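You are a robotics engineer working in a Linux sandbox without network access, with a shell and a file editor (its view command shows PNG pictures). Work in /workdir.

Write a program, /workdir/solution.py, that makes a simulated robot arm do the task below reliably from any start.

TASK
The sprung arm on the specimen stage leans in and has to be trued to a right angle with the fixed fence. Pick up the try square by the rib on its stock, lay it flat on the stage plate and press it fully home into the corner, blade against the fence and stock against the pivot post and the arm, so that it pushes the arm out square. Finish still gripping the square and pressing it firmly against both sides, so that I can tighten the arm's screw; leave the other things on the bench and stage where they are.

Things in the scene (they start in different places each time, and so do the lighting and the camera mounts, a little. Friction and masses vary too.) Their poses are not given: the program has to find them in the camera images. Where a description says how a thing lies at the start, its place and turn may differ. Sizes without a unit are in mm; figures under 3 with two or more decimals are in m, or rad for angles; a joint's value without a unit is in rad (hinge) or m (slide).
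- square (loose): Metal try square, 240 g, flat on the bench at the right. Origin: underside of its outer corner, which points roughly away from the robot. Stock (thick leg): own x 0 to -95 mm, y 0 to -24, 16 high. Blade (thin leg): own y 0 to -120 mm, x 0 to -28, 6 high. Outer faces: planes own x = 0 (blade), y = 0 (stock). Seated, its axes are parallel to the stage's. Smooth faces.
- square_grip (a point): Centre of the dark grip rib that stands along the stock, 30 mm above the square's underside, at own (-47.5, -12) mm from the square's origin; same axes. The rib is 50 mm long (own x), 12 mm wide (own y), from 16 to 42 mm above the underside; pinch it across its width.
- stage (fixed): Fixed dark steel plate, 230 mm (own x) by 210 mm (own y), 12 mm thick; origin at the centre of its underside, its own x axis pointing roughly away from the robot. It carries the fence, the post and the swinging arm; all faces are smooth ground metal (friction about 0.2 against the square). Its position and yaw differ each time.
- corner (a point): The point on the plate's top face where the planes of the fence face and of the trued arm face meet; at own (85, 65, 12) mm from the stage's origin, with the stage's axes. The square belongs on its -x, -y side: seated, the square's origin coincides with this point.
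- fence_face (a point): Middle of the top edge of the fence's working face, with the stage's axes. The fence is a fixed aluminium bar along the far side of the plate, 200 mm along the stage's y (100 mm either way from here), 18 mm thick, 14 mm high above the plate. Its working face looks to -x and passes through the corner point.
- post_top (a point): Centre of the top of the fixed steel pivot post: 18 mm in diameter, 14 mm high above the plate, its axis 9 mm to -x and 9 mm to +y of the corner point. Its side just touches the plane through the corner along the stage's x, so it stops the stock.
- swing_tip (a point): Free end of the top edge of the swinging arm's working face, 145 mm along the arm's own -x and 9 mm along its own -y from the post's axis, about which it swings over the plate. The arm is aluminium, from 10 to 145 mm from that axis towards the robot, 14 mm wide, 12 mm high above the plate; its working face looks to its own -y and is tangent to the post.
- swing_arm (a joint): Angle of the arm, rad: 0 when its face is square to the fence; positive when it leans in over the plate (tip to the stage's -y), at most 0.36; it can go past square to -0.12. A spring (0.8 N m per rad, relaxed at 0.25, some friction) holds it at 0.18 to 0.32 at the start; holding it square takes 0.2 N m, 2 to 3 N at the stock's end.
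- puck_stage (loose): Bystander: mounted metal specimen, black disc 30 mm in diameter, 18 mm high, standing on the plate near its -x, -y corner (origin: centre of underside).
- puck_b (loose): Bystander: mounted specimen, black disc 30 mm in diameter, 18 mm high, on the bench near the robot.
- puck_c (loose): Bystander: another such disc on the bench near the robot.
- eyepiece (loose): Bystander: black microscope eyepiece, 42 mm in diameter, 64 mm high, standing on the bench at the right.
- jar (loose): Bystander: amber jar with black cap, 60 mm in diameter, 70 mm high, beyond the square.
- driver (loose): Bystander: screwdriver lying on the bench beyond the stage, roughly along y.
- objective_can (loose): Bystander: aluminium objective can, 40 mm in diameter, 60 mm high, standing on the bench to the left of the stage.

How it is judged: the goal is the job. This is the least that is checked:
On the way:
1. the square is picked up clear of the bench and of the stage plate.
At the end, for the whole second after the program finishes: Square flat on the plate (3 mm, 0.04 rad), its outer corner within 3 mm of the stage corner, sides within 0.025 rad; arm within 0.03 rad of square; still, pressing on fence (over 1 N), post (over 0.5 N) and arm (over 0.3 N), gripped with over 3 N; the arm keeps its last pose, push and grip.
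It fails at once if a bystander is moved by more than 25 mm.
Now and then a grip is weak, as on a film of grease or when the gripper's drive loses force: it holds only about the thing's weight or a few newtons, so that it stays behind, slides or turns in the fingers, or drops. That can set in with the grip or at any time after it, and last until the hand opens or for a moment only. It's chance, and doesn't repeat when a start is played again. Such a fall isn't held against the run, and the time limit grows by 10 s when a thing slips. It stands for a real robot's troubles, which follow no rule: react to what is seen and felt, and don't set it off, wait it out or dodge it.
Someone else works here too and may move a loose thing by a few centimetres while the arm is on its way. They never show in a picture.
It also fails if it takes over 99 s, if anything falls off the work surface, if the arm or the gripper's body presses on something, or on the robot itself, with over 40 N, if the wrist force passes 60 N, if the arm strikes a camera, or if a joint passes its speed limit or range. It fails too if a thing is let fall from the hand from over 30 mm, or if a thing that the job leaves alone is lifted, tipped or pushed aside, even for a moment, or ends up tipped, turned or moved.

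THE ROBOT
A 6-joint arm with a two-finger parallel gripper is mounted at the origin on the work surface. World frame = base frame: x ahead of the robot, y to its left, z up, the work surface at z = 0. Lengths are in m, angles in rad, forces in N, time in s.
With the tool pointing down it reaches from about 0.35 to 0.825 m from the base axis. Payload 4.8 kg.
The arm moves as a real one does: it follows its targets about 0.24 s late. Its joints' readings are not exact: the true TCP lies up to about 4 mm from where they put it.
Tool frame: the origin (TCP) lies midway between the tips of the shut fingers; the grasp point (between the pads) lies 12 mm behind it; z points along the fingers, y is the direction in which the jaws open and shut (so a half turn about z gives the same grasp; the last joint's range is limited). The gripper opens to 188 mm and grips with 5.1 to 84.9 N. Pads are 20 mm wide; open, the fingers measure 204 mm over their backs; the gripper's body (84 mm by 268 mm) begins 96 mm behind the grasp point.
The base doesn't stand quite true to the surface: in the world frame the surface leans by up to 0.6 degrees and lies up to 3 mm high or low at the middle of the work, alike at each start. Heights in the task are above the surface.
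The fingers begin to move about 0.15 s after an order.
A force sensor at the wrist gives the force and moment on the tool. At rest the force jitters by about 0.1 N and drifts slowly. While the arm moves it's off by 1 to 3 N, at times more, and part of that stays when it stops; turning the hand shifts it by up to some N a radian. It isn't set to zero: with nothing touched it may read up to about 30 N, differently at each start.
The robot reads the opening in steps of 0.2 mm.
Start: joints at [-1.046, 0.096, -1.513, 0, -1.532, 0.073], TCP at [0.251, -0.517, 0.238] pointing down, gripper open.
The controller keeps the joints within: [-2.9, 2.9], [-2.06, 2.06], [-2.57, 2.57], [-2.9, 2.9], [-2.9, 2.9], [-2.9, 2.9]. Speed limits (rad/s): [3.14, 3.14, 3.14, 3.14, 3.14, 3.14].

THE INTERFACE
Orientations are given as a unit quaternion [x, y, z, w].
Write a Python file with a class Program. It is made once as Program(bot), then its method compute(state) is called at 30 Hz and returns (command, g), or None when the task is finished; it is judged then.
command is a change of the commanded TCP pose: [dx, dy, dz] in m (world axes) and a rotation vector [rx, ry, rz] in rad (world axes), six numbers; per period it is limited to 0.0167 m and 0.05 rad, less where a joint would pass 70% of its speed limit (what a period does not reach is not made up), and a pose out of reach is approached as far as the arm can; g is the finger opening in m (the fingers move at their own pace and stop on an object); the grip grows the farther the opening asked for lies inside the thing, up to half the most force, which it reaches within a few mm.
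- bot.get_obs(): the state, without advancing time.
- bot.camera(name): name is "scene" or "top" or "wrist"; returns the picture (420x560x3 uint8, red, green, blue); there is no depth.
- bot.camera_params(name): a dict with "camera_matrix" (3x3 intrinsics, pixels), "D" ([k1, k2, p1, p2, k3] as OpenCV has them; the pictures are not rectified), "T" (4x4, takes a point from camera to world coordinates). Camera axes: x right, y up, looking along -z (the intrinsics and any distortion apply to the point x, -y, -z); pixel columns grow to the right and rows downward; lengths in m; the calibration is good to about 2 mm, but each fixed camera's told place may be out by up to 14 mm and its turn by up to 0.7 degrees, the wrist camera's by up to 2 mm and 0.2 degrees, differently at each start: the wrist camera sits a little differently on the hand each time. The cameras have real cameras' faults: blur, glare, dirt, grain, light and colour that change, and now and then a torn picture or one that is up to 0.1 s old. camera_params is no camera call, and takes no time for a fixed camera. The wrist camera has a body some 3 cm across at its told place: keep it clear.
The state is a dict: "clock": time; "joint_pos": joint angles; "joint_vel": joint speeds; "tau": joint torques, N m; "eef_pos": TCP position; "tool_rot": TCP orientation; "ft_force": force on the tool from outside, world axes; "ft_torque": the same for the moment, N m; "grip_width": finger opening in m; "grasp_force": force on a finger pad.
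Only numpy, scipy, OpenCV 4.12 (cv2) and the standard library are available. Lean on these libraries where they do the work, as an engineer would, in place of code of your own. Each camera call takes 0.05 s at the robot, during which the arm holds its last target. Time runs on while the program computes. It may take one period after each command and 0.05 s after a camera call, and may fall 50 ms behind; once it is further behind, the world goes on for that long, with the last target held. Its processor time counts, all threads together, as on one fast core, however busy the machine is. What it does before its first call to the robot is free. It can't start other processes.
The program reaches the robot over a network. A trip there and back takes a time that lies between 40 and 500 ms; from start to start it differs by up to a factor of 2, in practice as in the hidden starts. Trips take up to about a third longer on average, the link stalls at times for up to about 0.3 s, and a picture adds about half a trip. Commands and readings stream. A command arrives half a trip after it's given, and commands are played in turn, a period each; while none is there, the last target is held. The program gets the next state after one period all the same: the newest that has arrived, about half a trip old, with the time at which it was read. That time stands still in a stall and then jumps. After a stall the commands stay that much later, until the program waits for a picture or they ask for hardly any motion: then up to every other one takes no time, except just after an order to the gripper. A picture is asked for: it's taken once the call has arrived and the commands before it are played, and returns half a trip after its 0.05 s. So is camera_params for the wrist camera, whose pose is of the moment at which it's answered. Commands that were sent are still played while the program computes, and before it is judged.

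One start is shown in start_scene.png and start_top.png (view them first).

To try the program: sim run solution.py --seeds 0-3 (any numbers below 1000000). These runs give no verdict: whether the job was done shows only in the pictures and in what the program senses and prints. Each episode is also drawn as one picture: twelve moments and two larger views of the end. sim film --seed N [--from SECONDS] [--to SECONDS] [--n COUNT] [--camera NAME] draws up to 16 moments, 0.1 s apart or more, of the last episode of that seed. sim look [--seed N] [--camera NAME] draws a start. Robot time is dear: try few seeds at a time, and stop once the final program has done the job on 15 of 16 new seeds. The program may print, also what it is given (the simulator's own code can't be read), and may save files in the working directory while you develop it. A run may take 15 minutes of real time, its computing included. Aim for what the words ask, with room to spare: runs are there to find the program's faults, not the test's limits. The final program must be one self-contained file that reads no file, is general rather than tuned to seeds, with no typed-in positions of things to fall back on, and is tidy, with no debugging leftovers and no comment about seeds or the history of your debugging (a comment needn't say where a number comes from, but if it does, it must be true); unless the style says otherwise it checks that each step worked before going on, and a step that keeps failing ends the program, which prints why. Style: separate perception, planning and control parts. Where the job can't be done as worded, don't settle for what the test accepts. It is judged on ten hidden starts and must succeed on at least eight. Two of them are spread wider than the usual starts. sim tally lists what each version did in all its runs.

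View /workdir/start_scene.png

View /workdir/start_top.png

```bash
cd /workdir; ls -la; sim --help; sim run --help; sim look --help; sim film --help; nproc; python3 -c "import numpy,scipy,cv2;print(numpy.__version__,scipy.__version__,cv2.__version__)"
```

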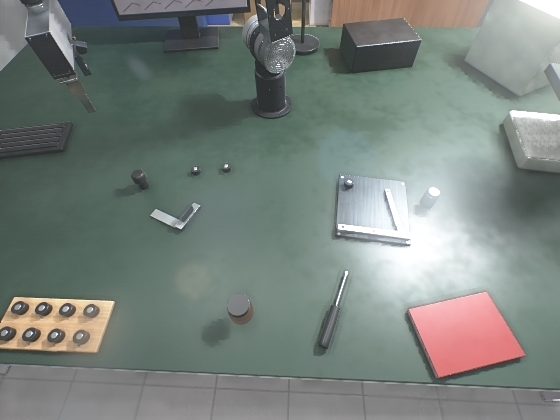

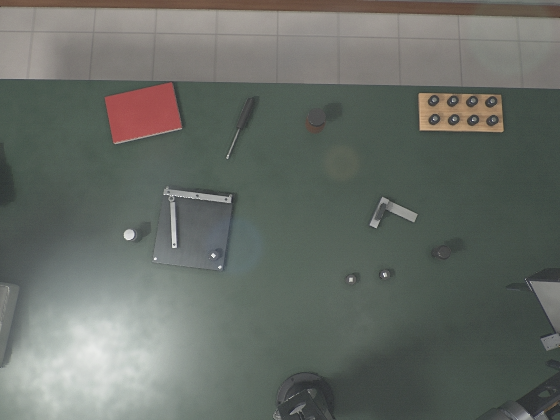

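```text
total 548
drwxr-xr-x  3 agent agent   4096 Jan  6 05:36 .
drwxr-xr-x 23 root  root    4096 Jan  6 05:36 ..
drwxr-xr-x  2 agent agent   4096 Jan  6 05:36 pics
-rw-r--r--  1 agent agent 259270 Jan  1  1970 start_scene.png
-rw-r--r--  1 agent agent 284391 Jan  1  1970 start_top.png
usage: sim [-h] {run,look,film,tally} ...

positional arguments:
  {run,look,film,tally}

options:
  -h, --help            show this help message and exit
usage: sim run [-h] [--seeds SEEDS] [--film] program

positional arguments:
  program

options:
  -h, --help     show this help message and exit
  --seeds SEEDS
  --film
usage: sim look [-h] [--seed SEED] [--camera CAMERA]

options:
  -h, --help       show this help message and exit
  --seed SEED
  --camera CAMERA
usage: sim film [-h] [--seed SEED] [--from START] [--to STOP] [--n N]
                [--camera CAMERA]

options:
  -h, --help       show this help message and exit
  --seed SEED
  --from START
  --to STOP
  --n N
  --camera CAMERA
4
2.3.5 1.16.1 4.12.0
```

```bash
cd /workdir; for s in 1 2 3 4 5 6; do sim look --seed $s --camera top; done; sim look --seed 1 --camera wrist; sim look --seed 1; ls pics; sim tally
```

```bash
cd /workdir; mkdir -p data; cat > probe.py <<'E'
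import numpy as np, cv2, pickle, time, os
class Program:
    def __init__(s,bot):
        s.bot=bot
        np.set_printoptions(precision=4,suppress=True)
        print(bot.get_obs())
        d={}
        for c in ['scene','top','wrist']:
            d[c]=(bot.camera(c),bot.camera_params(c)); print(c,d[c][1], bot.get_obs()['clock'])
        d['obs']=bot.get_obs()
        n=len(os.listdir('/workdir/data'))
        pickle.dump(d,open(f'/workdir/data/p{n}.pkl','wb'))
    def compute(s,st): return None
E
sim run probe.py --seeds 0; ls data
```

```text
picture: /workdir/pics/look_1.png
picture: /workdir/pics/look_2.png
picture: /workdir/pics/look_3.png
picture: /workdir/pics/look_4.png
picture: /workdir/pics/look_5.png
picture: /workdir/pics/look_6.png
picture: /workdir/pics/look_7.png
picture: /workdir/pics/look_8.png
look_1.png
look_2.png
look_3.png
look_4.png
look_5.png
look_6.png
look_7.png
look_8.png
no runs yet
```

```text
seed 0: ran (2.65 s)
  peaks (forces smoothed over 0.04 s; joint_speed as a share of its limit): {'wrist_N': 2.1, 'joint_speed': 0.01}
  printed:
    {'clock': 0.0, 'joint_pos': array([-1.0479,  0.101 , -1.5193,  0.0046, -1.5286,  0.0732]), 'joint_vel': array([ 0.002 , -0.0071,  0.0067, -0.0004, -0.005 , -0.0001]), 'tau': array([  0.112 , -22.8   ,  19.2949,  -1.2397,  -0.3021,   0.0028]), 'eef_pos': array([ 0.251 , -0.5159,  0.2323]), 'tool_rot': array([ 0.8469, -0.5317, -0.0022, -0.0037]), 'ft_force': array([  8.3328,  16.1837, -27.1184]), 'ft_torque': array([ 0.4964, -0.0294,  0.1358]), 'grasp_force': 0.0, 'grip_width': 0.18821200000000002}
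    scene {'camera_matrix': array([[305.0833,   0.    , 279.7917],
           [  0.    , 305.0833, 209.7917],
           [  0.    ,   0.    ,   1.    ]]), 'D': array([0., 0., 0., 0., 0.]), 'T': array([[-0.0427, -0.8402,  0.5406,  1.0185],
           [ 0.9991, -0.0372,  0.021 ,  0.0923],
           [ 0.0025,  0.541 ,  0.841 ,  0.8093],
           [ 0.    ,  0.    ,  0.    ,  1.    ]])} 0.2583
    top {'camera_matrix': array([[404.2675,   0.    , 282.6967],
           [  0.    , 404.39  , 211.3608],
           [  0.    ,   0.    ,   1.    ]]), 'D': array([ 0.0059, -0.0444, -0.0001, -0.0001,  0.03  ]), 'T': array([[-0.013 ,  0.9898, -0.1422,  0.3897],
           [-0.9999, -0.0115,  0.0112,  0.0708],
           [ 0.0094,  0.1423,  0.9898,  1.1844],
           [ 0.    ,  0.    ,  0.    ,  1.    ]])} 0.6083
    wrist {'camera_matrix': array([[427.0583,   0.    , 273.5383],
           [  0.    , 427.0583, 203.1942],
           [  0.    ,   0.    ,   1.    ]]), 'D': array([0., 0., 0., 0., 0.]), 'T': array([[-0.9002,  0.422 ,  0.1077,  0.2933],
           [-0.4355, -0.8703, -0.2299, -0.5863],
           [-0.0033, -0.2539,  0.9672,  0.4341],
           [ 0.    ,  0.    ,  0.    ,  1.    ]])} 1.2417
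1 run
p0.pkl
```

```bash
cd /workdir; python3 -c "
import cv2,numpy as np
im=[cv2.imread(f'pics/look_{i}.png') for i in range(1,9)]
print([i.shape for i in im])
im=[cv2.resize(i,(560,420)) for i in im]
cv2.imwrite('m.png',np.vstack([np.hstack(im[0:3]),np.hstack(im[3:6]),np.hstack(im[6:8]+[im[0]*0])]))
"; ls pics
```

View /workdir/m.png

```text
[(420, 560, 3), (420, 560, 3), (420, 560, 3), (420, 560, 3), (420, 560, 3), (420, 560, 3), (420, 560, 3), (420, 560, 3)]
look_1.png
look_2.png
look_3.png
look_4.png
look_5.png
look_6.png
look_7.png
look_8.png
```

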